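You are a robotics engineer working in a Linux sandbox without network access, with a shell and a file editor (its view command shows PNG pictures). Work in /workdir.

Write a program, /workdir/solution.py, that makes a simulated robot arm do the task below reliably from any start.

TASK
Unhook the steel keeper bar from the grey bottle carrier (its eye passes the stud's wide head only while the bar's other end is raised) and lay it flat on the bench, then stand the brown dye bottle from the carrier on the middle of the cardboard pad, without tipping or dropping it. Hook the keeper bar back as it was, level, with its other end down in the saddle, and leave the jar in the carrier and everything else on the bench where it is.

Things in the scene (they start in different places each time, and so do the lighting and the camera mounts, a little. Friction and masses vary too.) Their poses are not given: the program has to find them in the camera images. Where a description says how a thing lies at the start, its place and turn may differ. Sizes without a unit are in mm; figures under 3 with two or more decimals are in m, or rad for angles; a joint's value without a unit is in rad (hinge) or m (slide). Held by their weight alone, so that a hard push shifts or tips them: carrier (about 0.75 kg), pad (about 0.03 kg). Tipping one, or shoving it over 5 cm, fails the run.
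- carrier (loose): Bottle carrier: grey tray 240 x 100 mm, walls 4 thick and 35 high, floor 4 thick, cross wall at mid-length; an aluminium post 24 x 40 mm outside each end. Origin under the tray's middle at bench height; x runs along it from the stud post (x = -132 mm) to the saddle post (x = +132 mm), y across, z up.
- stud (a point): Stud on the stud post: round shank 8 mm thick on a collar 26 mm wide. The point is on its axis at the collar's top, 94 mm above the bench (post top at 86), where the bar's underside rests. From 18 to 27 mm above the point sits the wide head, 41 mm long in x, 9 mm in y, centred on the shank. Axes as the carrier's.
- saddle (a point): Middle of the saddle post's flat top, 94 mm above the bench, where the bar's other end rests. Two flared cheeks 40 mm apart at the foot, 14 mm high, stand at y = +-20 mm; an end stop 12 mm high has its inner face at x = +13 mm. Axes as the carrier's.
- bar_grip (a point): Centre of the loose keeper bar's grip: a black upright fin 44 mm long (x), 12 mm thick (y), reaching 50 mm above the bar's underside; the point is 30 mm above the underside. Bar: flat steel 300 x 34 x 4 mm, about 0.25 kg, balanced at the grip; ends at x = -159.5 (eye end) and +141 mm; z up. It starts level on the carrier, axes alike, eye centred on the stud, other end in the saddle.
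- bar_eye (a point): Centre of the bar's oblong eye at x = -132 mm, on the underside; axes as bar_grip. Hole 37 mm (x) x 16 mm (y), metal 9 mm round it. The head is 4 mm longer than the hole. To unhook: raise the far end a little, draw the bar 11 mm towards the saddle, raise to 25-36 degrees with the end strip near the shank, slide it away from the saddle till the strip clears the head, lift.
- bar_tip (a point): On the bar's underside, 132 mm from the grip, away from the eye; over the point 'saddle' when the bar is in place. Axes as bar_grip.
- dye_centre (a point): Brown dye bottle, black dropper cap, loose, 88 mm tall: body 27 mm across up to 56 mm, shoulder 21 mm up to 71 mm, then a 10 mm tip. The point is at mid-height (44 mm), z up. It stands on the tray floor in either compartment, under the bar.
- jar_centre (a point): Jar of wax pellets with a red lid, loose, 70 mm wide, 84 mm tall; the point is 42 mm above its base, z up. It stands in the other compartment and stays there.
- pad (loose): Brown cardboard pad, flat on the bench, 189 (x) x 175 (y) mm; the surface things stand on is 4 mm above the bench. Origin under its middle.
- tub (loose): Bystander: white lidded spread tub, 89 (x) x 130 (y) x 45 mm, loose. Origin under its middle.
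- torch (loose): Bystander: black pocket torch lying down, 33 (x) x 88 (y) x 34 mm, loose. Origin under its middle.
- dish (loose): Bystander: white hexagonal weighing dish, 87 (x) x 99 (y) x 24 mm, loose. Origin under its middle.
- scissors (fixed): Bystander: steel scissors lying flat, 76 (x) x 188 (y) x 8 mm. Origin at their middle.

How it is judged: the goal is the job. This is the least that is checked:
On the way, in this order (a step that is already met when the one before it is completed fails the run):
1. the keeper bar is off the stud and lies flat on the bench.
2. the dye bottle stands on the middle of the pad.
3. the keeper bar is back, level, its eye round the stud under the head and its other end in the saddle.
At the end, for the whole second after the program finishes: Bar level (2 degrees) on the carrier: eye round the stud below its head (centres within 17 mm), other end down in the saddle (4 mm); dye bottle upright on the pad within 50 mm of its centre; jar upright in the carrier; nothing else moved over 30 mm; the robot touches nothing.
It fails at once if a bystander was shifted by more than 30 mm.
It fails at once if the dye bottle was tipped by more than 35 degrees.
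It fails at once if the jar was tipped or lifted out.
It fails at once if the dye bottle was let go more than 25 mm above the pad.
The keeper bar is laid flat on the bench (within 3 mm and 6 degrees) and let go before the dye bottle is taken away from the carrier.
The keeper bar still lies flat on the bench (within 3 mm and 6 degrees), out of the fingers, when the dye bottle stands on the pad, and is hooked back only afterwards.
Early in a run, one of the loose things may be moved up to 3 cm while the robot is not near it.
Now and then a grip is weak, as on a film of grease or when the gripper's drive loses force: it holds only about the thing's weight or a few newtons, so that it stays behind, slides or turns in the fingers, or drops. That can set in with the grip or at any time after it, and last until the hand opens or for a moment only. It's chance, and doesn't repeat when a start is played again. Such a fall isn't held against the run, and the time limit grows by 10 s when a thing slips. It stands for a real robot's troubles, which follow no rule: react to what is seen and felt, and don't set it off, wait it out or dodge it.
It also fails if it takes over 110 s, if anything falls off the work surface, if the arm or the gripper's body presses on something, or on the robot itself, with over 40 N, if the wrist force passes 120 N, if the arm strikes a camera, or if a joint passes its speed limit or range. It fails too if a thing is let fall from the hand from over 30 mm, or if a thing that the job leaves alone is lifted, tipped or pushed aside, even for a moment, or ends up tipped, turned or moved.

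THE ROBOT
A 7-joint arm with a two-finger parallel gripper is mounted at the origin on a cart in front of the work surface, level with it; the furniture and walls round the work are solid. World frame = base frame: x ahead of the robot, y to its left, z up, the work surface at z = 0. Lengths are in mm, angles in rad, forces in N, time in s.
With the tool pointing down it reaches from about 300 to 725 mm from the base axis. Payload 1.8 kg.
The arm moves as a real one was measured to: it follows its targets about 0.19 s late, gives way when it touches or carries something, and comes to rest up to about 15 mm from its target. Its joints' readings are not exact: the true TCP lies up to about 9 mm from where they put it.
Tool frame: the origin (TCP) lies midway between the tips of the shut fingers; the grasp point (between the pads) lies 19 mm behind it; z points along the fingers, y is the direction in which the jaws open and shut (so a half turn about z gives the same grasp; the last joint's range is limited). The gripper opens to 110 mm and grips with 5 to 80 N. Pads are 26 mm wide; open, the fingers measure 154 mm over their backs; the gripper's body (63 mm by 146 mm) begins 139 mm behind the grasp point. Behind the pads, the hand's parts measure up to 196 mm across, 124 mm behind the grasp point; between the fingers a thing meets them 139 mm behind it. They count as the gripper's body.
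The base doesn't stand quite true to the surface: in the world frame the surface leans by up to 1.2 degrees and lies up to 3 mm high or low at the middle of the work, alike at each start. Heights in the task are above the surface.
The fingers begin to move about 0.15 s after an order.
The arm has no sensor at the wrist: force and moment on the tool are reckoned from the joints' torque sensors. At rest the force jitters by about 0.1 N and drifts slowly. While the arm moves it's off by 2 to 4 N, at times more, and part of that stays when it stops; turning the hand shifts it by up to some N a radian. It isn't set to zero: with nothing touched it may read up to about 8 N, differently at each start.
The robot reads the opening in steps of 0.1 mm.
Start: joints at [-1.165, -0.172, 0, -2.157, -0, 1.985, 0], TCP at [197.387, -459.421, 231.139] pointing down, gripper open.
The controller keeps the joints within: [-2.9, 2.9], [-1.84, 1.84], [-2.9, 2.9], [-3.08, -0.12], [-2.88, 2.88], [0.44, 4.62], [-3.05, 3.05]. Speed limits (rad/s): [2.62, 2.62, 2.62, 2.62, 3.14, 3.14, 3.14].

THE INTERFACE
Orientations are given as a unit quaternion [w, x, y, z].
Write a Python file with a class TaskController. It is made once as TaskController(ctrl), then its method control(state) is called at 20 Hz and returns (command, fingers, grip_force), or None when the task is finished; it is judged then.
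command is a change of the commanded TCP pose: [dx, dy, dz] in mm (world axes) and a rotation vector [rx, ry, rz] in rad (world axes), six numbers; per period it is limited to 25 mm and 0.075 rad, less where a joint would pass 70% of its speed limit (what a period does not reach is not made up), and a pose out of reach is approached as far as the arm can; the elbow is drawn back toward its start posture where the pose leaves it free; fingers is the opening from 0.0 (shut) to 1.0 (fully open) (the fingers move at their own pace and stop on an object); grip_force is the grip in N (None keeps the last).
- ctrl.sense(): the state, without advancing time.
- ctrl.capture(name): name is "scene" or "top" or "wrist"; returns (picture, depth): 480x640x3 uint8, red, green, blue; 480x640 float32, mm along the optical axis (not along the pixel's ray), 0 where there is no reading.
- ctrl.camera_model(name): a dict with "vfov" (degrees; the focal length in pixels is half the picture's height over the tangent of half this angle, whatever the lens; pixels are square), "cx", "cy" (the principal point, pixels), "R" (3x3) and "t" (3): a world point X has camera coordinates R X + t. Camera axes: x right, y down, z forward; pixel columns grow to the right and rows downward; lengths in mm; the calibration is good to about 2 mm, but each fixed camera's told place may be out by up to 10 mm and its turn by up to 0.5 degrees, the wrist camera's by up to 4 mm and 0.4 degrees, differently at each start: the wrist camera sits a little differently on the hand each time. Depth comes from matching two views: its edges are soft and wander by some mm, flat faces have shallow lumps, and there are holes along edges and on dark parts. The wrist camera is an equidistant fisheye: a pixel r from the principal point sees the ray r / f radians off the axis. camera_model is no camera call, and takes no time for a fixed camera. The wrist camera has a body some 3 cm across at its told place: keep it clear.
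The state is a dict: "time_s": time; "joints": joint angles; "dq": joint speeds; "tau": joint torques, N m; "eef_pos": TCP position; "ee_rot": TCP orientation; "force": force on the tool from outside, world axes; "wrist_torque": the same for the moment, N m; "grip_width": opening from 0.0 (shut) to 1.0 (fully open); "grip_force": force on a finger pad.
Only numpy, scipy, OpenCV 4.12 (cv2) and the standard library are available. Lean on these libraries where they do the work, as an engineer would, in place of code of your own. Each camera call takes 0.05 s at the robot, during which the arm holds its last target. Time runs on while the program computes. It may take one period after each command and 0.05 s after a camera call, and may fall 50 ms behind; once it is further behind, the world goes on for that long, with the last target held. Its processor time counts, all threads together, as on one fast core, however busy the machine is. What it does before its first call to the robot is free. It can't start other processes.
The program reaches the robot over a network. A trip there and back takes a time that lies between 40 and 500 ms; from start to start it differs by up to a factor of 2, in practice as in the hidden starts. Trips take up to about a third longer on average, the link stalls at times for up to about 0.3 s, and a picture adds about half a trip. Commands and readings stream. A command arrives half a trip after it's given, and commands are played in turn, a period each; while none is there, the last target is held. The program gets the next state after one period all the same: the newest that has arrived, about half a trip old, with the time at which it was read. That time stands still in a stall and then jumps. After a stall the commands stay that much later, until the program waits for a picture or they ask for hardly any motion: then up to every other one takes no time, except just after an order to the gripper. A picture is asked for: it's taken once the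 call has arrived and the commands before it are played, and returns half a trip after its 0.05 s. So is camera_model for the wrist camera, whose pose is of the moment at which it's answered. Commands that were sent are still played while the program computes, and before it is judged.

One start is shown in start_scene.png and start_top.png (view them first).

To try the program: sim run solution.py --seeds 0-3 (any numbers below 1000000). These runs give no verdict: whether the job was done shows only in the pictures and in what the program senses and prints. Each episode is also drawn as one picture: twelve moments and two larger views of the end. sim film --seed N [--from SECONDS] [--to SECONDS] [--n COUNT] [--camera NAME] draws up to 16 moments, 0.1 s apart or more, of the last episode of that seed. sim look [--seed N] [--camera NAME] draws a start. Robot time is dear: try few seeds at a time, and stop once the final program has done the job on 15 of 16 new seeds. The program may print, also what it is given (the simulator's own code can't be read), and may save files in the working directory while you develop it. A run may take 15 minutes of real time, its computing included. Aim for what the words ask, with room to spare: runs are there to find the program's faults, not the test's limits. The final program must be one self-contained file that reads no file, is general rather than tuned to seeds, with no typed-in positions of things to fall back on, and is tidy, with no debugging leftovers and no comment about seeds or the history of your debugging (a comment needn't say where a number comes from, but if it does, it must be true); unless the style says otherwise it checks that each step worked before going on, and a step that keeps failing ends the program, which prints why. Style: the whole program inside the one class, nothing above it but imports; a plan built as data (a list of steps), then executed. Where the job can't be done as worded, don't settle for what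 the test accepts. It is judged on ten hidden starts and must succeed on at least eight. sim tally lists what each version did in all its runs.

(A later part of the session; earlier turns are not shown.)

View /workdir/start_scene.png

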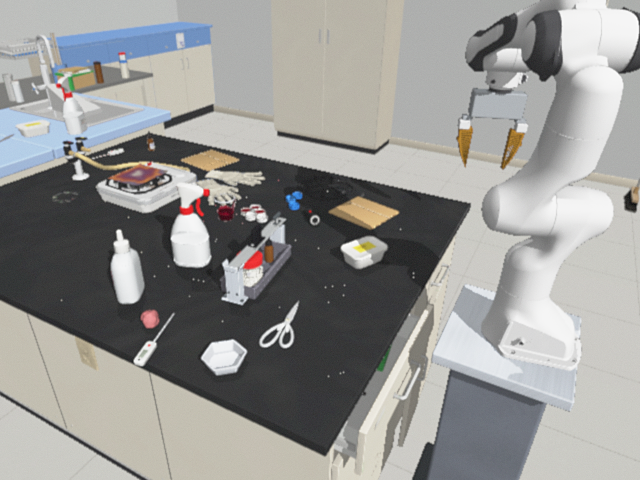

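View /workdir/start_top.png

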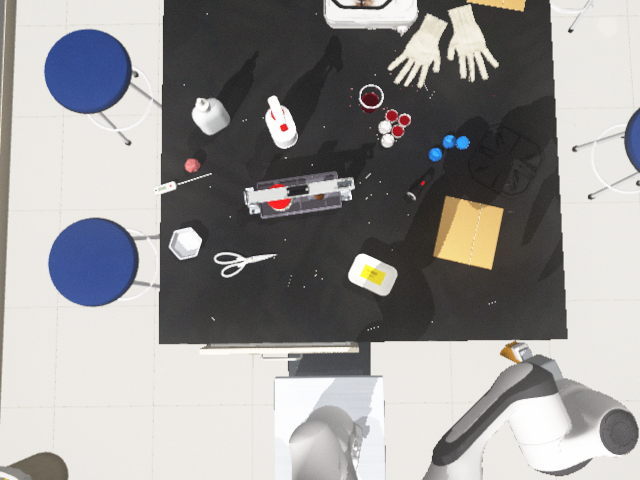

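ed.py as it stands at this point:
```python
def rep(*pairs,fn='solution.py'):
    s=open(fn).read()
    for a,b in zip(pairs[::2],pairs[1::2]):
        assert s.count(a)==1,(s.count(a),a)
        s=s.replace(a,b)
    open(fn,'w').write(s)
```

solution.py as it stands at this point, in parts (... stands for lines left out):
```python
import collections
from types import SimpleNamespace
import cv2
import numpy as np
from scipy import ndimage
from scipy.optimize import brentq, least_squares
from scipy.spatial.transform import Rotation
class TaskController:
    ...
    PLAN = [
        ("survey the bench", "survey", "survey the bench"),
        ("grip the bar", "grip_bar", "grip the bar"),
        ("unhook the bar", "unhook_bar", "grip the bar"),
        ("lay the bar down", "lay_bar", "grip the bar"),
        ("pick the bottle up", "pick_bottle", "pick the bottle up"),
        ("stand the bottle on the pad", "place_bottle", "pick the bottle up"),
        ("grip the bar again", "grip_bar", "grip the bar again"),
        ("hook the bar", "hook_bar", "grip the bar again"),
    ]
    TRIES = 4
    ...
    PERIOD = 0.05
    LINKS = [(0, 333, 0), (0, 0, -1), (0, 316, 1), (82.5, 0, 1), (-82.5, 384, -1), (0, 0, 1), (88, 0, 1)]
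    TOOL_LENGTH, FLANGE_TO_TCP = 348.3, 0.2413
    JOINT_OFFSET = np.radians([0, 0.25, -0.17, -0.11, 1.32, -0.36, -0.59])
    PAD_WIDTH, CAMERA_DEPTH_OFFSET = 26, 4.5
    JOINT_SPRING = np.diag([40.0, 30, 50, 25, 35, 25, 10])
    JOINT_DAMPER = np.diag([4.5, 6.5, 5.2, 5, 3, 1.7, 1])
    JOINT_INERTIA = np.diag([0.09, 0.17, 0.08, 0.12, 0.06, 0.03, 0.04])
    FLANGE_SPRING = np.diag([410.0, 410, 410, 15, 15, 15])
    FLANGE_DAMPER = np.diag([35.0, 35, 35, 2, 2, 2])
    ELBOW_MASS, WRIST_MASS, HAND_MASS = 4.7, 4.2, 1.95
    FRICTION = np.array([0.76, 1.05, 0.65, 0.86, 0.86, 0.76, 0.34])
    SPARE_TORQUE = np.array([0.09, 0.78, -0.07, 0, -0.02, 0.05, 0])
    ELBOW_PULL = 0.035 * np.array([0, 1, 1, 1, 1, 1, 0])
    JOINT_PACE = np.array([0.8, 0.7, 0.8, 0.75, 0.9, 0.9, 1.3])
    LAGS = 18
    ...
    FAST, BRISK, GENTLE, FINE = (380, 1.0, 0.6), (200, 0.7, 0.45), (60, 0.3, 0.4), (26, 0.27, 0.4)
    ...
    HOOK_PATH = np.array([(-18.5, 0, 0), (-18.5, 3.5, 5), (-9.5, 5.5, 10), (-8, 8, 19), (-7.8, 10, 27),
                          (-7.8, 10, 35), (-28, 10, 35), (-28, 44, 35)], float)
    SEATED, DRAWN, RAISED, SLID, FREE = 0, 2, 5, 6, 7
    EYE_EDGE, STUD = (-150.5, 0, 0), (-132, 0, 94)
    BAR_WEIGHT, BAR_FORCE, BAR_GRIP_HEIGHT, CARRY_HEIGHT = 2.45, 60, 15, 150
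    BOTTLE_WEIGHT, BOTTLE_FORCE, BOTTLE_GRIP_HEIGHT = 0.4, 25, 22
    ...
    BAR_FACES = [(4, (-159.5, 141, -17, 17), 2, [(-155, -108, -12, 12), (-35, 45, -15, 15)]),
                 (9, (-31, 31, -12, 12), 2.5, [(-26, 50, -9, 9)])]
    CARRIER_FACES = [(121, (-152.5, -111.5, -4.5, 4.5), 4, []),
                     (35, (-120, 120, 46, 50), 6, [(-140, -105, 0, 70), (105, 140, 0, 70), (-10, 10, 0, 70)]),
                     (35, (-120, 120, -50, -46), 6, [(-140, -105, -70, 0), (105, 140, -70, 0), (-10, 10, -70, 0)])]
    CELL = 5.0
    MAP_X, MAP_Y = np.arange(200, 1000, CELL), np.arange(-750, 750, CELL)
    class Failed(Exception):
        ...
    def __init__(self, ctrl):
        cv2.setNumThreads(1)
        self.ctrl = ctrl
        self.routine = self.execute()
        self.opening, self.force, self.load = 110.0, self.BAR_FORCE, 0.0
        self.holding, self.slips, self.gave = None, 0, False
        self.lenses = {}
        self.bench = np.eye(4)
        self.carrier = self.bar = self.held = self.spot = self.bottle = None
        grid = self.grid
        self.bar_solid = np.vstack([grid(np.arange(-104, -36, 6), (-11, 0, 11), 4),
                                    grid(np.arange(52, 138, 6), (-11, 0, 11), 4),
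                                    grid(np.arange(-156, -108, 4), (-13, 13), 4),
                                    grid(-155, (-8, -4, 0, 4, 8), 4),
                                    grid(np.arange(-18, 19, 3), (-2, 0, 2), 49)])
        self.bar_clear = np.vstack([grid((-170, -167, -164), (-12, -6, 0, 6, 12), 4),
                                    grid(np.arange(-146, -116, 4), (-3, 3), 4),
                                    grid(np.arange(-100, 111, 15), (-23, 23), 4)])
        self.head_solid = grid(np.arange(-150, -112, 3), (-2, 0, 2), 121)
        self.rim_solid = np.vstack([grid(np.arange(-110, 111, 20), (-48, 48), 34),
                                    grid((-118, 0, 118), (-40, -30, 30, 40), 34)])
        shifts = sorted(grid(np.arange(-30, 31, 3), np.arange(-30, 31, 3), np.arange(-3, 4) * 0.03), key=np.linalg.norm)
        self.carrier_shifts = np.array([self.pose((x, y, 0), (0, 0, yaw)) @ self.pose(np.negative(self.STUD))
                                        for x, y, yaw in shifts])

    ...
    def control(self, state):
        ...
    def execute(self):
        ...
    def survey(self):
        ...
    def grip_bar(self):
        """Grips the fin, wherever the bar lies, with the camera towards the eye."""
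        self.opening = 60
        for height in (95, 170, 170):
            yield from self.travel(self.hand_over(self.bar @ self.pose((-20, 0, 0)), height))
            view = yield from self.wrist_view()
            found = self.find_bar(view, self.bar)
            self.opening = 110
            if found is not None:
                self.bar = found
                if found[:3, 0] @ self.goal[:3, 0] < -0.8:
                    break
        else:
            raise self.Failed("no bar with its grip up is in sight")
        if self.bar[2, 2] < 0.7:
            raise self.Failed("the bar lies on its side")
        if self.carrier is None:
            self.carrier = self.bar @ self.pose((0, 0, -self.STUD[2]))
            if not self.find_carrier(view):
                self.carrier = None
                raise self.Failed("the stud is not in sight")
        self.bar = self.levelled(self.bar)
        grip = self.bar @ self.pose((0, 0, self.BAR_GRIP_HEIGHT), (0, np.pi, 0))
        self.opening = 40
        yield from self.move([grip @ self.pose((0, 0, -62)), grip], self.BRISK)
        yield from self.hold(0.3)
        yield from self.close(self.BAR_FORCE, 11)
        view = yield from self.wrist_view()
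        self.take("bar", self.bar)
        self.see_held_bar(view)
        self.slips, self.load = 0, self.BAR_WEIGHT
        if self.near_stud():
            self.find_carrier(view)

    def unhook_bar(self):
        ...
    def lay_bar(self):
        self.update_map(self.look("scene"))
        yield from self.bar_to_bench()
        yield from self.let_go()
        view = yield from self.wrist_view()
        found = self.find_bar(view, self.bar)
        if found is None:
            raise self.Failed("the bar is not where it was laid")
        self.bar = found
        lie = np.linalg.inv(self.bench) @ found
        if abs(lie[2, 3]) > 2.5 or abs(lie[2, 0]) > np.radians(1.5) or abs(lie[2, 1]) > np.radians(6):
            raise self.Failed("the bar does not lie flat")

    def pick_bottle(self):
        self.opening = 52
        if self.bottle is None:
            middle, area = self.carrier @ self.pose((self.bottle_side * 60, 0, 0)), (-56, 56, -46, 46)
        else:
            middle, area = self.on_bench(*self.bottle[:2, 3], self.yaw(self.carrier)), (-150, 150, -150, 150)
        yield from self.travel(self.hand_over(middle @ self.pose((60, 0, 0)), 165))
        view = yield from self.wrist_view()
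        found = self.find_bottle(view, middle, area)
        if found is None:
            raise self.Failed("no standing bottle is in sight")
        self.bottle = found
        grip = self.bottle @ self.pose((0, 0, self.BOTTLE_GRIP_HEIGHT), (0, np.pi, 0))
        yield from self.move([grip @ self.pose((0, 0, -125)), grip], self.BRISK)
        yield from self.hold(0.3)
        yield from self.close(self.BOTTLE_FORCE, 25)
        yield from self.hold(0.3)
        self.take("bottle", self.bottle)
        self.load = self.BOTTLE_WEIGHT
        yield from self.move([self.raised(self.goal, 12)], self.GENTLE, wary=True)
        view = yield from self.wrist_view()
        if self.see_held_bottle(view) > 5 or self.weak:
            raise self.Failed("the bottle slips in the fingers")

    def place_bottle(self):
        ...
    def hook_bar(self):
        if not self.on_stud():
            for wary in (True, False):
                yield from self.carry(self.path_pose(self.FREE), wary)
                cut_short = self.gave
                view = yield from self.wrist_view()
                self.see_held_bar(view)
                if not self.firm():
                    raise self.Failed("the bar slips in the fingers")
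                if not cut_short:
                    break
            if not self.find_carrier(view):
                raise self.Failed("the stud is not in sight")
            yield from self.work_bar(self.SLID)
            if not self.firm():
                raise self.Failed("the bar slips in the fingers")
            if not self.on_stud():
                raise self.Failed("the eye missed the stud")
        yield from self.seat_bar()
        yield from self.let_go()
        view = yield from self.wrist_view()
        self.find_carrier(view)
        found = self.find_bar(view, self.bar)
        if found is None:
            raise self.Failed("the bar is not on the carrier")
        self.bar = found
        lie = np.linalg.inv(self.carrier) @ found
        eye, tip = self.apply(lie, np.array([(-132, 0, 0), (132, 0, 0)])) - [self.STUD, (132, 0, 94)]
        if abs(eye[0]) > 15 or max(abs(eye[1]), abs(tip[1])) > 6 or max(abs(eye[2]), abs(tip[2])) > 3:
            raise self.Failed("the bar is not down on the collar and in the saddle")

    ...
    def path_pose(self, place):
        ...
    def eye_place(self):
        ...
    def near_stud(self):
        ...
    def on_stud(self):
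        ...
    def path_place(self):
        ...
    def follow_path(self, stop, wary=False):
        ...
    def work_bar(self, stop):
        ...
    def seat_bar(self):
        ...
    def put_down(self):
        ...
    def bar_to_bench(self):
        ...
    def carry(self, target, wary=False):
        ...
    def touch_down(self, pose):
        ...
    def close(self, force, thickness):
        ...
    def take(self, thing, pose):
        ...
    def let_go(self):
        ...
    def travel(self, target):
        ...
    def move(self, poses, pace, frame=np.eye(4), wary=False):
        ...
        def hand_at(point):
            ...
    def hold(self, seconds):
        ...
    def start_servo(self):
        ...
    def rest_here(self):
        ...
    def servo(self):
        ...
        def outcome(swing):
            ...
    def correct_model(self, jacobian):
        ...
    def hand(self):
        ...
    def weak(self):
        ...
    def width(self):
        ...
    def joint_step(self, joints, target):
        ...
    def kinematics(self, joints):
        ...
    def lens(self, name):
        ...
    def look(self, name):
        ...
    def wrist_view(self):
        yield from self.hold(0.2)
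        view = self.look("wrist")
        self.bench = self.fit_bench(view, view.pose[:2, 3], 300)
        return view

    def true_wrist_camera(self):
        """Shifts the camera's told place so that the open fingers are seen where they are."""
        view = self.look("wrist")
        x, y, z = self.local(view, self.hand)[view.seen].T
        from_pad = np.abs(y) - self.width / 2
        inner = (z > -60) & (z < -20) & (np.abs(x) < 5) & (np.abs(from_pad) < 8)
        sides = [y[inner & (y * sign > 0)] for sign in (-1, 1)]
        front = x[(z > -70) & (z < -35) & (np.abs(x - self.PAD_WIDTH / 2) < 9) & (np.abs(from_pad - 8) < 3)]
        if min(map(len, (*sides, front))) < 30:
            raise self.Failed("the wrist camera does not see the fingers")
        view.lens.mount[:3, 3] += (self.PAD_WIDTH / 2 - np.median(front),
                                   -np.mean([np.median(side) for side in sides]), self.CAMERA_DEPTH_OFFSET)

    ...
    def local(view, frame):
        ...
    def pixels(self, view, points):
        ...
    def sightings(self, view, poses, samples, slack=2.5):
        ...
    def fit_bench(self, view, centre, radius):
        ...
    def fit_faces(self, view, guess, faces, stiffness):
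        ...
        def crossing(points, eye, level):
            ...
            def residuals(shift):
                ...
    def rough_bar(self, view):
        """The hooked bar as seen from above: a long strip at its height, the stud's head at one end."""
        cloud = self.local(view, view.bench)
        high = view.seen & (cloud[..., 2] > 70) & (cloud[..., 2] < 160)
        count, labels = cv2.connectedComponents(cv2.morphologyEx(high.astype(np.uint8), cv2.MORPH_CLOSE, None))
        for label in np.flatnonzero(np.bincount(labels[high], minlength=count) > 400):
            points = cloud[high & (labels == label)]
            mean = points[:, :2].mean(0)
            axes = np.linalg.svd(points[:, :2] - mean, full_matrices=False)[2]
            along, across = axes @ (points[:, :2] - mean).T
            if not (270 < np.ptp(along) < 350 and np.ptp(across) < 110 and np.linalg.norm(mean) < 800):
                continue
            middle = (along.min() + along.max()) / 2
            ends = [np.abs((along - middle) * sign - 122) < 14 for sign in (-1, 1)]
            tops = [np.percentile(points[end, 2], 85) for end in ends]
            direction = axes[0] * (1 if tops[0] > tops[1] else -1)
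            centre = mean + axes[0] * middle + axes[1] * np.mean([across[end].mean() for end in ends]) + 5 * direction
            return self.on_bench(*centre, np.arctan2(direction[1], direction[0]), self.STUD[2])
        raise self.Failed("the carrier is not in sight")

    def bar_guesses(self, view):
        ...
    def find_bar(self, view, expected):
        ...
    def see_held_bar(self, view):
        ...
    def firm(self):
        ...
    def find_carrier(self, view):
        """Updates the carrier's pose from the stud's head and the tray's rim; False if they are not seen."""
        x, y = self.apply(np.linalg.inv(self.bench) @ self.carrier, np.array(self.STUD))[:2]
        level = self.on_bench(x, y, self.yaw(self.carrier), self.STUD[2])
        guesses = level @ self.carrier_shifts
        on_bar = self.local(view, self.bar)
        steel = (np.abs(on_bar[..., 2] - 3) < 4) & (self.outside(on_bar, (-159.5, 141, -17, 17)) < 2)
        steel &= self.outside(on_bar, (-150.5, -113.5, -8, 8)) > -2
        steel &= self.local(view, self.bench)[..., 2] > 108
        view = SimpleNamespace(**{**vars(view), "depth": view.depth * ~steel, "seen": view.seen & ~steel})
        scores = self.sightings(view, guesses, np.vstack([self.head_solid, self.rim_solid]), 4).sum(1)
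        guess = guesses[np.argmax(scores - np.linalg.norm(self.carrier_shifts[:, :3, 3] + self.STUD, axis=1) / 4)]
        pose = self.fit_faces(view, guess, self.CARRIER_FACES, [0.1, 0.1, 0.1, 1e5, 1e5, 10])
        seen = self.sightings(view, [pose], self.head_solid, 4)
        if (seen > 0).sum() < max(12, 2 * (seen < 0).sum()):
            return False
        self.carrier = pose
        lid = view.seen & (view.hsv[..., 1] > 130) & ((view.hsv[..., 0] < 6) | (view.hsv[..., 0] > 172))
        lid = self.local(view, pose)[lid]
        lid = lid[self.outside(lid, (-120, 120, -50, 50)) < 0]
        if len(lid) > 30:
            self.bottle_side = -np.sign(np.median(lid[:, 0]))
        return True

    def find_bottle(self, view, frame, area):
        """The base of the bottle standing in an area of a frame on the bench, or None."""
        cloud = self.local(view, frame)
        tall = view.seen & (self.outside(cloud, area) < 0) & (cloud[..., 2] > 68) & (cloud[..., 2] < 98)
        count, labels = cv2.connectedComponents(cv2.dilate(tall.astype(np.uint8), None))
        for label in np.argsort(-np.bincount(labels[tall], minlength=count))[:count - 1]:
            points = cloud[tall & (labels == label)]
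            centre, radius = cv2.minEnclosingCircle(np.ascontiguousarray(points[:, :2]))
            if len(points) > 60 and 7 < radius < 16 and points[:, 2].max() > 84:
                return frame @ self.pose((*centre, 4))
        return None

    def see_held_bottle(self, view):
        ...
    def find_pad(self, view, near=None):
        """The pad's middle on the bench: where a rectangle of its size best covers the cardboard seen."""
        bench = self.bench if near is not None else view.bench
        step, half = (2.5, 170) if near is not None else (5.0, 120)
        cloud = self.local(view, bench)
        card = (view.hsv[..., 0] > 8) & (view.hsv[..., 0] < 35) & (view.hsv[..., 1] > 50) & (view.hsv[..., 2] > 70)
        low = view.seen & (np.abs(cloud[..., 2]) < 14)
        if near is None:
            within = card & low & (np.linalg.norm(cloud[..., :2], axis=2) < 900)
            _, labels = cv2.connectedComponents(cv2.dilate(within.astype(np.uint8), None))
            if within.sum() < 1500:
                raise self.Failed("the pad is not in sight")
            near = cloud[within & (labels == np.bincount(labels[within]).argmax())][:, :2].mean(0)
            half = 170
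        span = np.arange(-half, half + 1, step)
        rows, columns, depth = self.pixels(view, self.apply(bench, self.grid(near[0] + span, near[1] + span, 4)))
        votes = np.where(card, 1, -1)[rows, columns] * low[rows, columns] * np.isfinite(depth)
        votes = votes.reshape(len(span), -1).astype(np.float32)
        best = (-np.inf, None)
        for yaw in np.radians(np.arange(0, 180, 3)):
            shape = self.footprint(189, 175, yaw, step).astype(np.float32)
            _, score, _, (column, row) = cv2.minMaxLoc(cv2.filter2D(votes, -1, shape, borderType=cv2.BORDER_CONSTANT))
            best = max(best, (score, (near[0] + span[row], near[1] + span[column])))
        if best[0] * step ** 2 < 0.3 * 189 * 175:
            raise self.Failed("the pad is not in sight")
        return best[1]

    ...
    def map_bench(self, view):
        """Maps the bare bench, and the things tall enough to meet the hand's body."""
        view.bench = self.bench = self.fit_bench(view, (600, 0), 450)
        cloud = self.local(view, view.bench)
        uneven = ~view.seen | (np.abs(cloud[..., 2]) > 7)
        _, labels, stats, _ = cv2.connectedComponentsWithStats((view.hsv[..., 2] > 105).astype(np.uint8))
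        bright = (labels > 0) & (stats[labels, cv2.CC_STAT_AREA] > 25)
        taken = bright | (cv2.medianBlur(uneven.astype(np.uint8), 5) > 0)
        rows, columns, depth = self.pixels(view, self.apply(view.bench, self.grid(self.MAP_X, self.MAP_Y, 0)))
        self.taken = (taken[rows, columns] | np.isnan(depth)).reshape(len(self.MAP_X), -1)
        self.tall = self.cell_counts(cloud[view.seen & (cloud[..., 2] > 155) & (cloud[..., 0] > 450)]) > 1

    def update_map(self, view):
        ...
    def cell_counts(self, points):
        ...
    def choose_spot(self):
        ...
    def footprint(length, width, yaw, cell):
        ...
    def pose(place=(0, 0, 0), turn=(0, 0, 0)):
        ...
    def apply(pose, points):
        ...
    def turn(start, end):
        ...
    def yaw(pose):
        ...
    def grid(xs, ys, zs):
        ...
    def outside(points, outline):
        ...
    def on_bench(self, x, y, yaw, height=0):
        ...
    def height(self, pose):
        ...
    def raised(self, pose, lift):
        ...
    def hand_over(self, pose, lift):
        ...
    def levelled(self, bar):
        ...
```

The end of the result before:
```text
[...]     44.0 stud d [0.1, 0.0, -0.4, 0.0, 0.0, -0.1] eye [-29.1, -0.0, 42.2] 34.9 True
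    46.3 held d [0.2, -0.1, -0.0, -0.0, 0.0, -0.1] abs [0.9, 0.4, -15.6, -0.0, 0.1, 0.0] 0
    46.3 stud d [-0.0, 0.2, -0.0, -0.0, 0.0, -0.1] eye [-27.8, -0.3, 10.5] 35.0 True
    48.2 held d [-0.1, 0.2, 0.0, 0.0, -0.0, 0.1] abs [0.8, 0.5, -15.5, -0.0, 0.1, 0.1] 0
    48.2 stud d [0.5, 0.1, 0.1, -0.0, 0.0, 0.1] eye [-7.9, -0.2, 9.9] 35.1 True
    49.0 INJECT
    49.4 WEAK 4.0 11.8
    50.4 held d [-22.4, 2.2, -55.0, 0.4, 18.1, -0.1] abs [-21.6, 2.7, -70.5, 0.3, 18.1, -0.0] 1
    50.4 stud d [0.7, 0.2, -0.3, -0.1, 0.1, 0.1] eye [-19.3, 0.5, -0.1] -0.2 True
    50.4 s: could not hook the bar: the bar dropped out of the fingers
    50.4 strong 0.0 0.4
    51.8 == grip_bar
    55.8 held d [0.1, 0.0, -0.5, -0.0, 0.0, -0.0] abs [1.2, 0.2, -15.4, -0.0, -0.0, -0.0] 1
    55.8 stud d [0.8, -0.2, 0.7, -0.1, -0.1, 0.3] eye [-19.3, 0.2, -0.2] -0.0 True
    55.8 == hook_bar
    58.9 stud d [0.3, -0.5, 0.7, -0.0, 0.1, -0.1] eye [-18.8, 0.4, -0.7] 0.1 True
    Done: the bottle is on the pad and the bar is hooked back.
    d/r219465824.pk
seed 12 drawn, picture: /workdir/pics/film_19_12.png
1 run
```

```bash
cd /workdir; python3 - <<'E'
from ed import rep
s=open('solution.py').read()
def between(a,b):
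    i=s.index(a);return s[i:s.index(b,i)]
rep("view.bench = self.bench = self.fit_bench","self.bench = self.fit_bench",
between("        bench = self.bench if near","        card ="),"        cloud, step = self.local(view, self.bench), 3.0\n",
"            half = 170\n        span = np.arange(-half, half + 1, step)","        span = np.arange(-174, 175, step)",
"self.apply(bench, self.grid(near","self.apply(self.bench, self.grid(near",
"self.bar = self.held = self.spot = self.bottle = None\n","self.bar = self.held = self.spot = self.bottle = self.pad = None\n        self.bottle_side = 0\n",
"""            middle, area = self.carrier @ self.pose((self.bottle_side * 60, 0, 0)), (-56, 56, -46, 46)
""","""            half = 116 - 60 * abs(self.bottle_side)
            middle, area = self.carrier @ self.pose((60 * self.bottle_side, 0, 0)), (-half, half, -46, 46)
""",
between("        lid = view.seen &","    def find_bottle"),'''        return True

    def note_jar(self, view):
        """The bottle is in the compartment that the red lid is not in."""
        red = view.seen & (view.hsv[..., 1] > 130) & ((view.hsv[..., 0] < 6) | (view.hsv[..., 0] > 172))
        lid = self.local(view, self.carrier)[red]
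        lid = lid[(self.outside(lid, (-120, 120, -50, 50)) < 0) & (lid[:, 2] > 70)]
        if len(lid) > 30:
            self.bottle_side = -np.sign(np.median(lid[:, 0]))

''',
"""                raise self.Failed("the stud is not in sight")
        self.bar = self.levelled""","""                raise self.Failed("the stud is not in sight")
            self.note_jar(view)
        self.bar = self.levelled""",
)
s=open('solution.py').read().replace("view.bench","self.bench");open('solution.py','w').write(s)
E
awk 'length>120{print FILENAME": "FNR}' solution.py; sed -n 1,480p solution.py
```

```text
import collections
from types import SimpleNamespace

import cv2
import numpy as np
from scipy import ndimage
from scipy.optimize import brentq, least_squares
from scipy.spatial.transform import Rotation


class TaskController:
    """Unhooks the keeper bar, stands the dye bottle on the pad and hooks the bar back.

    Poses are 4x4 matrices in mm. The bar's frame has its origin on the underside, below the grip.
    """

    # (step, method that does and checks it, step to resume at if it fails)
    PLAN = [
        ("survey the bench", "survey", "survey the bench"),
        ("grip the bar", "grip_bar", "grip the bar"),
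        ("unhook the bar", "unhook_bar", "grip the bar"),
        ("lay the bar down", "lay_bar", "grip the bar"),
        ("pick the bottle up", "pick_bottle", "pick the bottle up"),
        ("stand the bottle on the pad", "place_bottle", "pick the bottle up"),
        ("grip the bar again", "grip_bar", "grip the bar again"),
        ("hook the bar", "hook_bar", "grip the bar again"),
    ]
    TRIES = 4

    # The arm: kinematics, and a model of its springy joints with dry friction (SI units).
    PERIOD = 0.05
    LINKS = [(0, 333, 0), (0, 0, -1), (0, 316, 1), (82.5, 0, 1), (-82.5, 384, -1), (0, 0, 1), (88, 0, 1)]
    TOOL_LENGTH, FLANGE_TO_TCP = 348.3, 0.2413
    JOINT_OFFSET = np.radians([0, 0.25, -0.17, -0.11, 1.32, -0.36, -0.59])
    PAD_WIDTH, CAMERA_DEPTH_OFFSET = 26, 4.5
    JOINT_SPRING = np.diag([40.0, 30, 50, 25, 35, 25, 10])
    JOINT_DAMPER = np.diag([4.5, 6.5, 5.2, 5, 3, 1.7, 1])
    JOINT_INERTIA = np.diag([0.09, 0.17, 0.08, 0.12, 0.06, 0.03, 0.04])
    FLANGE_SPRING = np.diag([410.0, 410, 410, 15, 15, 15])
    FLANGE_DAMPER = np.diag([35.0, 35, 35, 2, 2, 2])
    ELBOW_MASS, WRIST_MASS, HAND_MASS = 4.7, 4.2, 1.95
    FRICTION = np.array([0.76, 1.05, 0.65, 0.86, 0.86, 0.76, 0.34])
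    SPARE_TORQUE = np.array([0.09, 0.78, -0.07, 0, -0.02, 0.05, 0])
    ELBOW_PULL = 0.035 * np.array([0, 1, 1, 1, 1, 1, 0])
    JOINT_PACE = np.array([0.8, 0.7, 0.8, 0.75, 0.9, 0.9, 1.3])
    LAGS = 18

    # Paces: (mm/s, rad/s, seconds over which corners are rounded)
    FAST, BRISK, GENTLE, FINE = (380, 1.0, 0.6), (200, 0.7, 0.45), (60, 0.3, 0.4), (26, 0.27, 0.4)

    # The bar's way off the stud: x and z of the eye's outer edge from the stud point, and tilt in degrees.
    HOOK_PATH = np.array([(-18.5, 0, 0), (-18.5, 3.5, 5), (-9.5, 5.5, 10), (-8, 8, 19), (-7.8, 10, 27),
                          (-7.8, 10, 35), (-28, 10, 35), (-28, 44, 35)], float)
    SEATED, DRAWN, RAISED, SLID, FREE = 0, 2, 5, 6, 7
    EYE_EDGE, STUD = (-150.5, 0, 0), (-132, 0, 94)
    BAR_WEIGHT, BAR_FORCE, BAR_GRIP_HEIGHT, CARRY_HEIGHT = 2.45, 60, 15, 150
    BOTTLE_WEIGHT, BOTTLE_FORCE, BOTTLE_GRIP_HEIGHT = 0.4, 25, 22

    # Upward faces: (height, outline as x0, x1, y0, y1, thickness allowed, areas to ignore)
    BAR_FACES = [(4, (-159.5, 141, -17, 17), 2, [(-155, -108, -12, 12), (-35, 45, -15, 15)]),
                 (9, (-31, 31, -12, 12), 2.5, [(-26, 50, -9, 9)])]
    CARRIER_FACES = [(121, (-152.5, -111.5, -4.5, 4.5), 4, []),
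                     (35, (-120, 120, 46, 50), 6, [(-140, -105, 0, 70), (105, 140, 0, 70), (-10, 10, 0, 70)]),
                     (35, (-120, 120, -50, -46), 6, [(-140, -105, -70, 0), (105, 140, -70, 0), (-10, 10, -70, 0)])]

    CELL = 5.0
    MAP_X, MAP_Y = np.arange(200, 1000, CELL), np.arange(-750, 750, CELL)

    class Failed(Exception):
        """A step did not have its effect."""

    def __init__(self, ctrl):
        cv2.setNumThreads(1)
        self.ctrl = ctrl
        self.routine = self.execute()
        self.opening, self.force, self.load = 110.0, self.BAR_FORCE, 0.0
        self.holding, self.slips, self.gave = None, 0, False
        self.lenses = {}
        self.bench = np.eye(4)
        self.carrier = self.bar = self.held = self.spot = self.bottle = self.pad = None
        self.bottle_side = 0
        grid = self.grid
        self.bar_solid = np.vstack([grid(np.arange(-104, -36, 6), (-11, 0, 11), 4),
                                    grid(np.arange(52, 138, 6), (-11, 0, 11), 4),
                                    grid(np.arange(-156, -108, 4), (-13, 13), 4),
                                    grid(-155, (-8, -4, 0, 4, 8), 4),
                                    grid(np.arange(-18, 19, 3), (-2, 0, 2), 49)])
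        self.bar_clear = np.vstack([grid((-170, -167, -164), (-12, -6, 0, 6, 12), 4),
                                    grid(np.arange(-146, -116, 4), (-3, 3), 4),
                                    grid(np.arange(-100, 111, 15), (-23, 23), 4)])
        self.head_solid = grid(np.arange(-150, -112, 3), (-2, 0, 2), 121)
        self.rim_solid = np.vstack([grid(np.arange(-110, 111, 20), (-48, 48), 34),
                                    grid((-118, 0, 118), (-40, -30, 30, 40), 34)])
        shifts = sorted(grid(np.arange(-30, 31, 3), np.arange(-30, 31, 3), np.arange(-3, 4) * 0.03), key=np.linalg.norm)
        self.carrier_shifts = np.array([self.pose((x, y, 0), (0, 0, yaw)) @ self.pose(np.negative(self.STUD))
                                        for x, y, yaw in shifts])

    # ------------------------------------------------------------------ the plan

    def control(self, state):
        self.state = state
        return next(self.routine, None)

    def execute(self):
        self.start_servo()
        names = [name for name, _, _ in self.PLAN]
        failures = collections.Counter()
        index = 0
        while index < len(self.PLAN):
            name, method, resume = self.PLAN[index]
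            try:
                yield from getattr(self, method)()
                index += 1
            except self.Failed as reason:
                failures[name] += 1
                print(f"{self.state['time_s']:.1f} s: could not {name}: {reason}")
                yield from self.put_down()
                if failures[name] == self.TRIES:
                    print(f"Stopping: '{name}' failed {self.TRIES} times.")
                    return
                index = names.index(resume)
        print("Done: the bottle is on the pad and the bar is hooked back.")

    def survey(self):
        """Finds the carrier, the pad and the free bench from above, and trues the wrist camera."""
        yield from self.hold(0.05)
        view = self.look("top")
        self.map_bench(view)
        self.bar = self.rough_bar(view)
        self.pad = self.find_pad(view)
        self.true_wrist_camera()

    def grip_bar(self):
        """Grips the fin, wherever the bar lies, with the camera towards the eye."""
        self.opening = 60
        for height in (95, 170, 170):
            yield from self.travel(self.hand_over(self.bar @ self.pose((-20, 0, 0)), height))
            view = yield from self.wrist_view()
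            found = self.find_bar(view, self.bar)
            self.opening = 110
            if found is not None:
                self.bar = found
                if found[:3, 0] @ self.goal[:3, 0] < -0.8:
                    break
        else:
            raise self.Failed("no bar with its grip up is in sight")
        if self.bar[2, 2] < 0.7:
            raise self.Failed("the bar lies on its side")
        if self.carrier is None:
            self.carrier = self.bar @ self.pose((0, 0, -self.STUD[2]))
            if not self.find_carrier(view):
                self.carrier = None
                raise self.Failed("the stud is not in sight")
            self.note_jar(view)
        self.bar = self.levelled(self.bar)
        grip = self.bar @ self.pose((0, 0, self.BAR_GRIP_HEIGHT), (0, np.pi, 0))
        self.opening = 40
        yield from self.move([grip @ self.pose((0, 0, -62)), grip], self.BRISK)
        yield from self.hold(0.3)
        yield from self.close(self.BAR_FORCE, 11)
        view = yield from self.wrist_view()
        self.take("bar", self.bar)
        self.see_held_bar(view)
        self.slips, self.load = 0, self.BAR_WEIGHT
        if self.near_stud():
            self.find_carrier(view)

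    def unhook_bar(self):
        for stop in (self.DRAWN, self.RAISED, self.FREE):
            if self.on_stud() and self.path_place() < stop:
                yield from self.work_bar(stop)
                if self.on_stud() and not self.firm():
                    raise self.Failed("the bar slips in the fingers")
        if self.on_stud():
            raise self.Failed("the eye is still on the stud")

    def lay_bar(self):
        self.update_map(self.look("scene"))
        yield from self.bar_to_bench()
        yield from self.let_go()
        view = yield from self.wrist_view()
        found = self.find_bar(view, self.bar)
        if found is None:
            raise self.Failed("the bar is not where it was laid")
        self.bar = found
        lie = np.linalg.inv(self.bench) @ found
        if abs(lie[2, 3]) > 2.5 or abs(lie[2, 0]) > np.radians(1.5) or abs(lie[2, 1]) > np.radians(6):
            raise self.Failed("the bar does not lie flat")

    def pick_bottle(self):
        self.opening = 52
        if self.bottle is None:
            half = 116 - 60 * abs(self.bottle_side)
            middle, area = self.carrier @ self.pose((60 * self.bottle_side, 0, 0)), (-half, half, -46, 46)
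        else:
            middle, area = self.on_bench(*self.bottle[:2, 3], self.yaw(self.carrier)), (-150, 150, -150, 150)
        yield from self.travel(self.hand_over(middle @ self.pose((60, 0, 0)), 165))
        view = yield from self.wrist_view()
        found = self.find_bottle(view, middle, area)
        if found is None:
            raise self.Failed("no standing bottle is in sight")
        self.bottle = found
        grip = self.bottle @ self.pose((0, 0, self.BOTTLE_GRIP_HEIGHT), (0, np.pi, 0))
        yield from self.move([grip @ self.pose((0, 0, -125)), grip], self.BRISK)
        yield from self.hold(0.3)
        yield from self.close(self.BOTTLE_FORCE, 25)
        yield from self.hold(0.3)
        self.take("bottle", self.bottle)
        self.load = self.BOTTLE_WEIGHT
        yield from self.move([self.raised(self.goal, 12)], self.GENTLE, wary=True)
        view = yield from self.wrist_view()
        if self.see_held_bottle(view) > 5 or self.weak:
            raise self.Failed("the bottle slips in the fingers")

    def place_bottle(self):
        yaw = self.yaw(self.goal) + np.pi
        self.bottle = self.on_bench(*self.pad, yaw, 4)
        yield from self.carry(self.raised(self.bottle, 22))
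        view = yield from self.wrist_view()
        self.see_held_bottle(view)
        self.pad = self.find_pad(view, self.pad)
        self.bottle = self.on_bench(*self.pad, yaw, 4)
        yield from self.touch_down(self.bottle)
        yield from self.let_go()
        view = yield from self.wrist_view()
        if self.find_bottle(view, self.on_bench(*self.pad, yaw), (-40, 40, -40, 40)) is None:
            raise self.Failed("the bottle does not stand on the middle of the pad")

    def hook_bar(self):
        if not self.on_stud():
            for wary in (True, False):
                yield from self.carry(self.path_pose(self.FREE), wary)
                cut_short = self.gave
                view = yield from self.wrist_view()
                self.see_held_bar(view)
                if not self.firm():
                    raise self.Failed("the bar slips in the fingers")
                if not cut_short:
                    break
            if not self.find_carrier(view):
                raise self.Failed("the stud is not in sight")
            yield from self.work_bar(self.SLID)
            if not self.firm():
                raise self.Failed("the bar slips in the fingers")
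            if not self.on_stud():
                raise self.Failed("the eye missed the stud")
        yield from self.seat_bar()
        yield from self.let_go()
        view = yield from self.wrist_view()
        self.find_carrier(view)
        found = self.find_bar(view, self.bar)
        if found is None:
            raise self.Failed("the bar is not on the carrier")
        self.bar = found
        lie = np.linalg.inv(self.carrier) @ found
        eye, tip = self.apply(lie, np.array([(-132, 0, 0), (132, 0, 0)])) - [self.STUD, (132, 0, 94)]
        if abs(eye[0]) > 15 or max(abs(eye[1]), abs(tip[1])) > 6 or max(abs(eye[2]), abs(tip[2])) > 3:
            raise self.Failed("the bar is not down on the collar and in the saddle")

    # ------------------------------------------------------------------ handling

    def path_pose(self, place):
        x, z, tilt = (np.interp(place, range(len(self.HOOK_PATH)), column) for column in self.HOOK_PATH.T)
        edge = self.pose(np.add(self.STUD, (x, 0, z)), (0, -np.radians(tilt), 0))
        return self.carrier @ edge @ self.pose(np.negative(self.EYE_EDGE))

    def eye_place(self):
        """The eye's outer edge from the stud point, and the bar's tilt in degrees."""
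        lie = np.linalg.inv(self.carrier) @ self.bar
        return self.apply(lie, np.array(self.EYE_EDGE)) - self.STUD, np.degrees(np.arcsin(lie[2, 0]))

    def near_stud(self):
        return np.linalg.norm(self.eye_place()[0]) < 70

    def on_stud(self):
        (x, y, z), _ = self.eye_place()
        return -42 < x < 0 and abs(y) < 9 and -12 < z < 25

    def path_place(self):
        """The nearest place on the hook path with the eye's inner edge on the same side of the head."""
        (x, _, z), tilt = self.eye_place()
        over_head = z > 25 or (x + 37 * np.cos(np.radians(tilt)) < 21 and z + 37 * np.sin(np.radians(tilt)) > 22)
        places = np.linspace(*((self.RAISED, self.FREE) if over_head else (self.SEATED, self.RAISED)), 101)
        path = np.transpose([np.interp(places, range(len(self.HOOK_PATH)), column) for column in self.HOOK_PATH.T])
        return places[np.argmin(np.linalg.norm(path - (x, z, tilt), axis=1))]

    def follow_path(self, stop, wary=False):
        start, first = self.path_place(), []
        askew = np.arcsin((np.linalg.inv(self.carrier) @ self.bar)[1, 0])
        if abs(askew) > 0.03 and start < self.DRAWN:
            # The far end has fallen beside the saddle: raise it before swinging it back.
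            start, stud = self.DRAWN, self.carrier @ self.pose(self.STUD)
            first = [stud @ self.pose(turn=(0, 0, askew)) @ np.linalg.inv(stud) @ self.path_pose(start)]
        between = np.arange(np.ceil(min(start, stop) + 0.15), max(start, stop) - 0.15)[::1 if stop > start else -1]
        poses = first + [self.path_pose(place) for place in (start, *between, stop)]
        edge = self.pose(self.EYE_EDGE)
        yield from self.move([pose @ edge for pose in poses], self.FINE, self.held @ edge, wary)
        self.bar = self.goal @ self.held

    def work_bar(self, stop):
        """Follows the hook path to a stop and looks; stops to look sooner if the grip is felt to give."""
        for wary in (True, True, False):
            yield from self.follow_path(stop, wary)
            cut_short = wary and self.gave
            view = yield from self.wrist_view()
            self.see_held_bar(view)
            self.find_carrier(view)
            if not (cut_short and self.firm()):
                return

    def seat_bar(self):
        """Works the bar, its eye on the stud, down to its resting place."""
        for stop in (self.RAISED, self.DRAWN, self.DRAWN):
            if self.path_place() > stop + 0.5:
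                yield from self.work_bar(stop)
        if self.path_place() > self.SEATED + 1:
            yield from self.follow_path(self.SEATED + 1)
        self.bar = self.path_pose(self.SEATED)
        yield from self.touch_down(self.bar)

    def put_down(self):
        """After a failure: lets go, but only once what is in the fingers is supported."""
        try:
            if self.holding == "bottle":
                yield from self.touch_down(self.bottle)
            elif self.holding == "bar" and self.on_stud() and self.eye_place()[0][0] > -23:
                yield from self.seat_bar()
            elif self.holding == "bar":
                yield from self.bar_to_bench()
        except self.Failed as reason:
            print(f"{self.state['time_s']:.1f} s: while putting it down: {reason}")
        yield from self.let_go()

    def bar_to_bench(self):
        self.spot = self.spot or self.choose_spot()
        yield from self.carry(self.on_bench(*self.spot, 22))
        view = yield from self.wrist_view()
        self.see_held_bar(view)
        self.bar = self.on_bench(*self.spot)
        yield from self.touch_down(self.bar)

    def carry(self, target, wary=False):
        """Takes the held thing to a pose, crossing the bench above everything on it."""
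        start = self.goal @ self.held
        far = np.linalg.norm(target[:2, 3] - start[:2, 3]) > 15
        ends = [self.raised(pose, far * max(0, self.CARRY_HEIGHT - self.height(pose))) for pose in (start, target)]
        yield from self.move([*ends, target], self.BRISK, self.held, wary)
        if self.holding == "bar":
            self.bar = self.goal @ self.held

    def touch_down(self, pose):
        """Lowers the held thing onto its support and lets the arm's spring take up the last bit."""
        yield from self.move([self.raised(pose, 4)], self.GENTLE, self.held)
        self.correcting = False
        yield from self.move([self.raised(pose, -1.5)], self.FINE, self.held)
        self.load = 0.0
        yield from self.hold(0.25)

    def close(self, force, thickness):
        self.correcting = False
        self.opening, self.force = 0.0, force
        widths = []
        for _ in range(50):
            yield from self.hold(self.PERIOD)
            widths.append(self.width)
            if len(widths) > 3 and np.ptp(widths[-3:]) < 0.3 and self.width < thickness + 6:
                break
        if abs(self.width - thickness) > 5:
            raise self.Failed(f"the fingers closed to {self.width:.0f} mm instead of {thickness} mm")

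    def take(self, thing, pose):
        """Notes the thing as held, if the fingers press on it as they should."""
        if self.weak:
            raise self.Failed(f"the grip on the {thing} is weak")
        self.rest_here()
        self.holding, self.held, self.gave = thing, np.linalg.inv(self.hand) @ pose, False

    def let_go(self):
        """Opens the fingers and draws them back clear of what they held."""
        self.holding, self.held, self.load = None, None, 0.0
        if self.opening > 0:
            return
        self.opening = max(self.width, 12) + 30
        for _ in range(40):
            yield from self.hold(self.PERIOD)
            if self.width > self.opening - 24:
                break
        self.correcting = True
        yield from self.move([self.goal @ self.pose((0, 0, -85))], self.BRISK)

    def travel(self, target):
        """Takes the empty hand to a pose, above everything on the way."""
        far = np.linalg.norm(target[:2, 3] - self.goal[:2, 3]) > 40
        ends = [self.raised(pose, far * max(0, 175 - self.height(pose))) for pose in (self.goal, target)]
        # The last joint cannot turn the camera past the robot's side of the hand.
        turn = self.yaw(target) - self.yaw(self.goal)
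        if abs(turn) > 2.8:
            yield from self.move([ends[0], ends[0] @ self.pose(turn=(0, 0, -turn / 2))], self.FAST)
            ends[0] = self.goal
        yield from self.move([*ends, target], self.FAST)

    # ------------------------------------------------------------------ motion

    def move(self, poses, pace, frame=np.eye(4), wary=False):
        """Takes a frame fixed in the hand smoothly through the poses; if wary, only while the grip holds."""
        speed, turn_rate, rounding = pace
        start = self.goal @ frame

        def hand_at(point):
            pose = self.pose(point[:3], point[3:])
            pose[:3, :3] = pose[:3, :3] @ start[:3, :3]
            return pose @ np.linalg.inv(frame)

        corners = [np.r_[pose[:3, 3], self.turn(start, pose)] for pose in [start, *poses]]
        knots, times, joints = [corners[0]], [0.0], self.modelled + self.misfit + self.JOINT_OFFSET
        for first, last in zip(corners, corners[1:]):
            length, angle = np.linalg.norm((last - first).reshape(2, 3), axis=1)
            count = 1 + int(max(length / 60, angle / 0.2))
            for knot in np.linspace(first, last, count + 1)[1:]:
                step = self.joint_step(joints, hand_at(knot))
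                joints = joints + step
                knots.append(knot)
                times.append(times[-1] + max(length / count / speed, angle / count / turn_rate,
                                             *np.abs(step) / self.JOINT_PACE, 1e-6))
        window = np.hanning(round(rounding / self.PERIOD) + 2)[1:-1]
        ticks = np.arange(1, np.ceil(times[-1] / self.PERIOD) + 1) * self.PERIOD
        recent = collections.deque([knots[0]] * len(window), len(window))
        ahead = collections.deque(np.transpose([np.interp(ticks, times, column) for column in np.transpose(knots)]))
        while ahead or np.ptp(recent, axis=0).any():
            if wary and self.gave:
                ahead.clear()
            recent.append(ahead.popleft() if ahead else recent[-1])
            self.goal = hand_at(np.average(recent, axis=0, weights=window))
            yield self.servo()

    def hold(self, seconds):
        for _ in range(round(seconds / self.PERIOD)):
            yield self.servo()

    def start_servo(self):
        self.home = np.array(self.state["joints"], float)
        self.commanded, self.modelled = self.home.copy(), self.home.copy()
        self.last_step, self.rub, self.weight = np.zeros(7), np.zeros(7), 0.0
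        self.lag_cost, self.lag_votes, self.read_at = np.zeros(self.LAGS), np.zeros(self.LAGS), None
        self.history = np.tile(self.home, (self.LAGS, 1))
        self.rest_here()

    def rest_here(self):
        """Makes the pose at which the arm has come to rest its goal."""
        self.misfit = self.state["joints"] - self.modelled
        self.goal = self.hand
        self.correcting = True

    def servo(self):
        """One period's command: the target that pulls the modelled arm to the goal against its friction."""
        if self.holding and self.width < 4:
            thing, self.holding = self.holding, None
            lost = self.hand @ self.held
            if thing == "bottle":
                self.bottle = lost
            else:
                over_carrier = self.outside(np.linalg.inv(self.carrier) @ lost[:, 3], (-150, 150, -80, 80)) < 0
                self.bar = self.on_bench(*lost[:2, 3], self.yaw(lost), self.STUD[2] * over_carrier)
            raise self.Failed(f"the {thing} dropped out of the fingers")
        self.gave |= self.holding is not None and self.weak
        pose, jacobian, lumps = self.kinematics(self.modelled)
        self.correct_model(jacobian)
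        reach = self.joint_step(self.modelled + self.misfit + self.JOINT_OFFSET, self.goal)
        reach /= max(1, np.abs(reach).max() / 0.075)
        self.weight += np.clip(self.load - self.weight, -0.5, 0.5)

        flange = jacobian.copy()
        flange[:3] -= self.FLANGE_TO_TCP * np.cross(jacobian[3:].T, pose[:3, 2]).T
        give = np.linalg.inv(self.JOINT_SPRING + flange.T @ self.FLANGE_SPRING @ flange)
        damper = (self.JOINT_DAMPER + flange.T @ self.FLANGE_DAMPER @ flange) / self.PERIOD
        masses = zip((self.ELBOW_MASS, self.WRIST_MASS, self.HAND_MASS), (*lumps, flange[:3]))
        inertia = (self.JOINT_INERTIA + sum(mass * lump.T @ lump for mass, lump in masses)) / self.PERIOD ** 2
        steady = self.weight * jacobian[2] - self.SPARE_TORQUE
        old_pose, old_jacobian, _ = self.kinematics(self.commanded)
        elbow = np.linalg.svd(old_jacobian)[2][-1]
```

```bash
cd /workdir; python3 - <<'E'
from ed import rep
rep("    # The arm: kinematics, and a model of its springy joints with dry friction (SI units).\n    PERIOD = 0.05\n","    PERIOD = 0.05\n\n    # The arm's geometry: links as (a, d, sine of the twist), and measured corrections to its readings.\n",
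"TOOL_LENGTH, FLANGE_TO_TCP = 348.3, 0.2413","TOOL_LENGTH, FLANGE_TO_TCP = 348.3, 241.3",
"self.FLANGE_TO_TCP * np.cross","self.FLANGE_TO_TCP / 1000 * np.cross",
"    PAD_WIDTH, CAMERA_DEPTH_OFFSET = 26, 4.5\n","    FINGER_WIDTH, CAMERA_DEPTH_OFFSET = 26, 4.5\n\n    # A model of the arm's springy joints with dry friction, fitted to its response (SI units).\n",
"x - self.PAD_WIDTH / 2","x - self.FINGER_WIDTH / 2","(self.PAD_WIDTH / 2 - np","(self.FINGER_WIDTH / 2 - np",
"    LAGS = 18\n","    LAGS = 18  # periods of link delay that the servo allows for\n",
"    JOINT_PACE = np.array([0.8, 0.7, 0.8, 0.75, 0.9, 0.9, 1.3])\n","",
"(26, 0.27, 0.4)\n","(26, 0.27, 0.4)\n    JOINT_PACE = np.array([0.8, 0.7, 0.8, 0.75, 0.9, 0.9, 1.3])\n",
"far = np.linalg.norm(target[:2, 3] - start[:2, 3]) > 15","far = np.linalg.norm(target[:2, 3] - start[:2, 3]) > 15 or self.height(target) > self.CARRY_HEIGHT",
"        self.bottle_side = 0\n","        self.bottle_side = 0\n\n        # Sample points at which a camera should see surface (solid) or see past (clear).\n",
)
E
awk 'length>120{print FILENAME": "FNR}' solution.py; sed -n '480,$p' solution.py | head -120; sim run solution.py --seeds 100-103; sim run solution.py --seeds 104-107
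```

```text
        damper = (self.JOINT_DAMPER + flange.T @ self.FLANGE_DAMPER @ flange) / self.PERIOD
        masses = zip((self.ELBOW_MASS, self.WRIST_MASS, self.HAND_MASS), (*lumps, flange[:3]))
        inertia = (self.JOINT_INERTIA + sum(mass * lump.T @ lump for mass, lump in masses)) / self.PERIOD ** 2
        steady = self.weight * jacobian[2] - self.SPARE_TORQUE
        old_pose, old_jacobian, _ = self.kinematics(self.commanded)
        elbow = np.linalg.svd(old_jacobian)[2][-1]
        free = np.linalg.svd(jacobian)[2][-1]
        free *= np.sign(free @ elbow)
        drift = elbow @ (self.ELBOW_PULL * (self.home - self.commanded))

        def outcome(swing):
            step = reach + swing * free
            rub = np.clip(self.rub + step / 0.0007, -1, 1)
            torque = (steady + self.FRICTION * rub + damper @ (step + self.last_step) / 2
                      + inertia @ (step - self.last_step))
            return step, rub, self.modelled + give @ torque - self.commanded

        # The elbow's swing is the robot controller's choice, so find the one that it will make.
        swing = brentq(lambda swing: elbow @ outcome(swing)[2] - drift, -2, 2, xtol=1e-6)
        self.last_step, self.rub, change = outcome(swing)
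        self.modelled = self.modelled + self.last_step
        self.history = np.vstack([self.modelled, self.history[:-1]])
        motion = old_jacobian @ change
        change /= max(1, np.abs(change).max() / 0.085, np.linalg.norm(motion[:3]) / 0.0235,
                      np.linalg.norm(motion[3:]) / 0.07)
        self.commanded = self.commanded + change
        new_pose = self.kinematics(self.commanded)[0]
        command = np.r_[new_pose[:3, 3] - old_pose[:3, 3], self.turn(old_pose, new_pose)]
        return command, self.opening / 110, self.force

    def correct_model(self, jacobian):
        """Compares the readings with what the model expected when they were taken."""
        if self.state["time_s"] == self.read_at:
            return
        self.read_at = self.state["time_s"]
        to_mm = jacobian * np.array([1000, 1000, 1000, 150, 150, 150])[:, None]
        surprises = self.state["joints"] - self.misfit - self.history
        self.lag_cost = 0.9 * self.lag_cost + np.linalg.norm(surprises @ to_mm.T, axis=1)
        lag = int(np.argmin(self.lag_cost))
        steps = np.diff(self.history[max(0, lag - 3):lag + 4], axis=0)
        speed = np.linalg.norm(steps @ to_mm.T, axis=1).max() / self.PERIOD
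        self.lag_votes[lag] += speed
        if self.correcting:
            self.misfit = self.misfit + surprises[lag] * 0.18 / (1 + (speed / 30) ** 2)
            self.misfit /= max(1, np.linalg.norm(to_mm @ self.misfit) / 8)

    @property
    def hand(self):
        return self.kinematics(self.state["joints"] + self.JOINT_OFFSET)[0]

    @property
    def weak(self):
        return self.state["grip_force"] < 0.7 * self.force

    @property
    def width(self):
        return self.state["grip_width"] * 110

    def joint_step(self, joints, target):
        pose, jacobian, _ = self.kinematics(joints)
        return np.linalg.pinv(jacobian, 1e-2) @ np.r_[(target[:3, 3] - pose[:3, 3]) / 1000, self.turn(pose, target)]

    def kinematics(self, joints):
        """TCP pose in mm; in m its Jacobian, and those of the elbow's and the wrist's positions."""
        pose, axes, origins = np.eye(4), [], []
        for (a, d, twist), angle in zip(self.LINKS, joints):
            c, s, flat = np.cos(angle), np.sin(angle), 1 - abs(twist)
            pose = pose @ np.array([[c, -s, 0, a], [s * flat, c * flat, -twist, -d * twist],
                                    [s * twist, c * twist, flat, d * flat], [0, 0, 0, 1]])
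            axes.append(pose[:3, 2].copy())
            origins.append(pose[:3, 3].copy())
        pose[:3, 3] += self.TOOL_LENGTH * pose[:3, 2]
        points = np.array([pose[:3, 3], origins[3], origins[4]])
        tcp, elbow, wrist = np.cross(axes, points[:, None] - origins).transpose(0, 2, 1) / 1000
        return pose, np.vstack([tcp, np.transpose(axes)]), (elbow * (np.arange(7) < 3), wrist * (np.arange(7) < 4))

    # ------------------------------------------------------------------ cameras

    def lens(self, name):
        """A camera's rays and its pose: in the world if fixed, in the hand for the wrist camera."""
        if name not in self.lenses:
            model = self.ctrl.camera_model(name)
            focal = 240 / np.tan(np.radians(model["vfov"]) / 2)
            rows, columns = np.mgrid[:480, :640]
            plane = np.dstack([columns - model["cx"], rows - model["cy"]]) / focal
            mount = np.eye(4)
            mount[:3, :3], mount[:3, 3] = model["R"], model["t"]
            mount = np.linalg.inv(mount)
            if name == "wrist":
                angle = np.linalg.norm(plane, axis=2, keepdims=True) + 1e-9
                plane *= np.tan(angle) / angle
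                mount = np.linalg.inv(self.kinematics(self.ctrl.sense()["joints"])[0]) @ mount
            self.lenses[name] = SimpleNamespace(
                focal=focal, centre=np.array([model["cx"], model["cy"]]), mount=mount, fisheye=name == "wrist",
                rays=np.dstack([plane, np.ones((480, 640))]).astype(np.float32))
        return self.lenses[name]

    def look(self, name):
        """A picture with its points in the world, the depth's soft edges made sharp."""
        lens = self.lens(name)
        colour, depth = self.ctrl.capture(name)
        self.state = self.ctrl.sense()
        # A picture waits for the queued commands, so the link's delay is back to its usual length.
        self.history[:] = self.modelled
        self.lag_cost = 5.0 * np.abs(np.arange(self.LAGS) - self.lag_votes.argmax())
        seen, block = depth > 0, np.ones((5, 5), np.uint8)
        far, near = cv2.dilate(depth, block), cv2.erode(np.where(seen, depth, np.float32(1e5)), block)
        if lens.fisheye:
            depth = np.where(seen & (far - near > 8), np.where(depth - near < far - depth, near, far), depth)
        pose = self.hand @ lens.mount if lens.fisheye else lens.mount
        points = cv2.transform(lens.rays * depth[..., None], pose[:3])
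        return SimpleNamespace(lens=lens, pose=pose, colour=colour, hsv=cv2.cvtColor(colour, cv2.COLOR_RGB2HSV),
                               depth=depth, seen=seen, points=points)

    def wrist_view(self):
        yield from self.hold(0.2)
        view = self.look("wrist")
        self.bench = self.fit_bench(view, view.pose[:2, 3], 300)
        return view

seed 100: ran (53.97 s, 1.54 s of it while the program computed)
  peaks (forces smoothed over 0.04 s; joint_speed as a share of its limit): {'wrist_N': 4.7, 'joint_speed': 0.41}
  printed:
    Done: the bottle is on the pad and the bar is hooked back.
seed 101: ran (55.19 s, 1.57 s of it while the program computed)
  peaks (forces smoothed over 0.04 s; joint_speed as a share of its limit): {'wrist_N': 4.69, 'joint_speed': 0.35}
  printed:
    Done: the bottle is on the pad and the bar is hooked back.
seed 102: ran (55.03 s, 1.52 s of it while the program computed)
  peaks (forces smoothed over 0.04 s; joint_speed as a share of its limit): {'wrist_N': 5.44, 'joint_speed': 0.38}
  printed:
    Done: the bottle is on the pad and the bar is hooked back.
seed 103: ran (55.83 s, 1.65 s of it while the program computed)
  peaks (forces smoothed over 0.04 s; joint_speed as a share of its limit): {'wrist_N': 6.15, 'joint_speed': 0.3}
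  printed:
    Done: the bottle is on the pad and the bar is hooked back.
seed 100 drawn, picture: /workdir/pics/film_23_100.png
seed 101 drawn, picture: /workdir/pics/film_23_101.png
seed 102 drawn, picture: /workdir/pics/film_23_102.png
seed 103 drawn, picture: /workdir/pics/film_23_103.png
4 run
seed 104: ran (54.65 s, 1.67 s of it while the program computed)
  peaks (forces smoothed over 0.04 s; joint_speed as a share of its limit): {'wrist_N': 4.92, 'joint_speed': 0.41}
  printed:
    Done: the bottle is on the pad and the bar is hooked back.
seed 105: ran (53.78 s, 1.39 s of it while the program computed)
  peaks (forces smoothed over 0.04 s; joint_speed as a share of its limit): {'wrist_N': 5.01, 'joint_speed': 0.35}
  printed:
    Done: the bottle is on the pad and the bar is hooked back.
seed 106: ran (64.73 s, 1.62 s of it while the program computed)
  peaks (forces smoothed over 0.04 s; joint_speed as a share of its limit): {'wrist_N': 5.22, 'joint_speed': 0.35}
  printed:
    9.1 s: could not unhook the bar: the bar dropped out of the fingers
    Done: the bottle is on the pad and the bar is hooked back.
seed 107: ran (53.46 s, 1.46 s of it while the program computed)
  peaks (forces smoothed over 0.04 s; joint_speed as a share of its limit): {'wrist_N': 4.85, 'joint_speed': 0.32}
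  printed:
    Done: the bottle is on the pad and the bar is hooked back.
seed 104 drawn, picture: /workdir/pics/film_27_104.png
seed 105 drawn, picture: /workdir/pics/film_27_105.png
seed 106 drawn, picture: /workdir/pics/film_27_106.png
seed 107 drawn, picture: /workdir/pics/film_27_107.png
4 run
```

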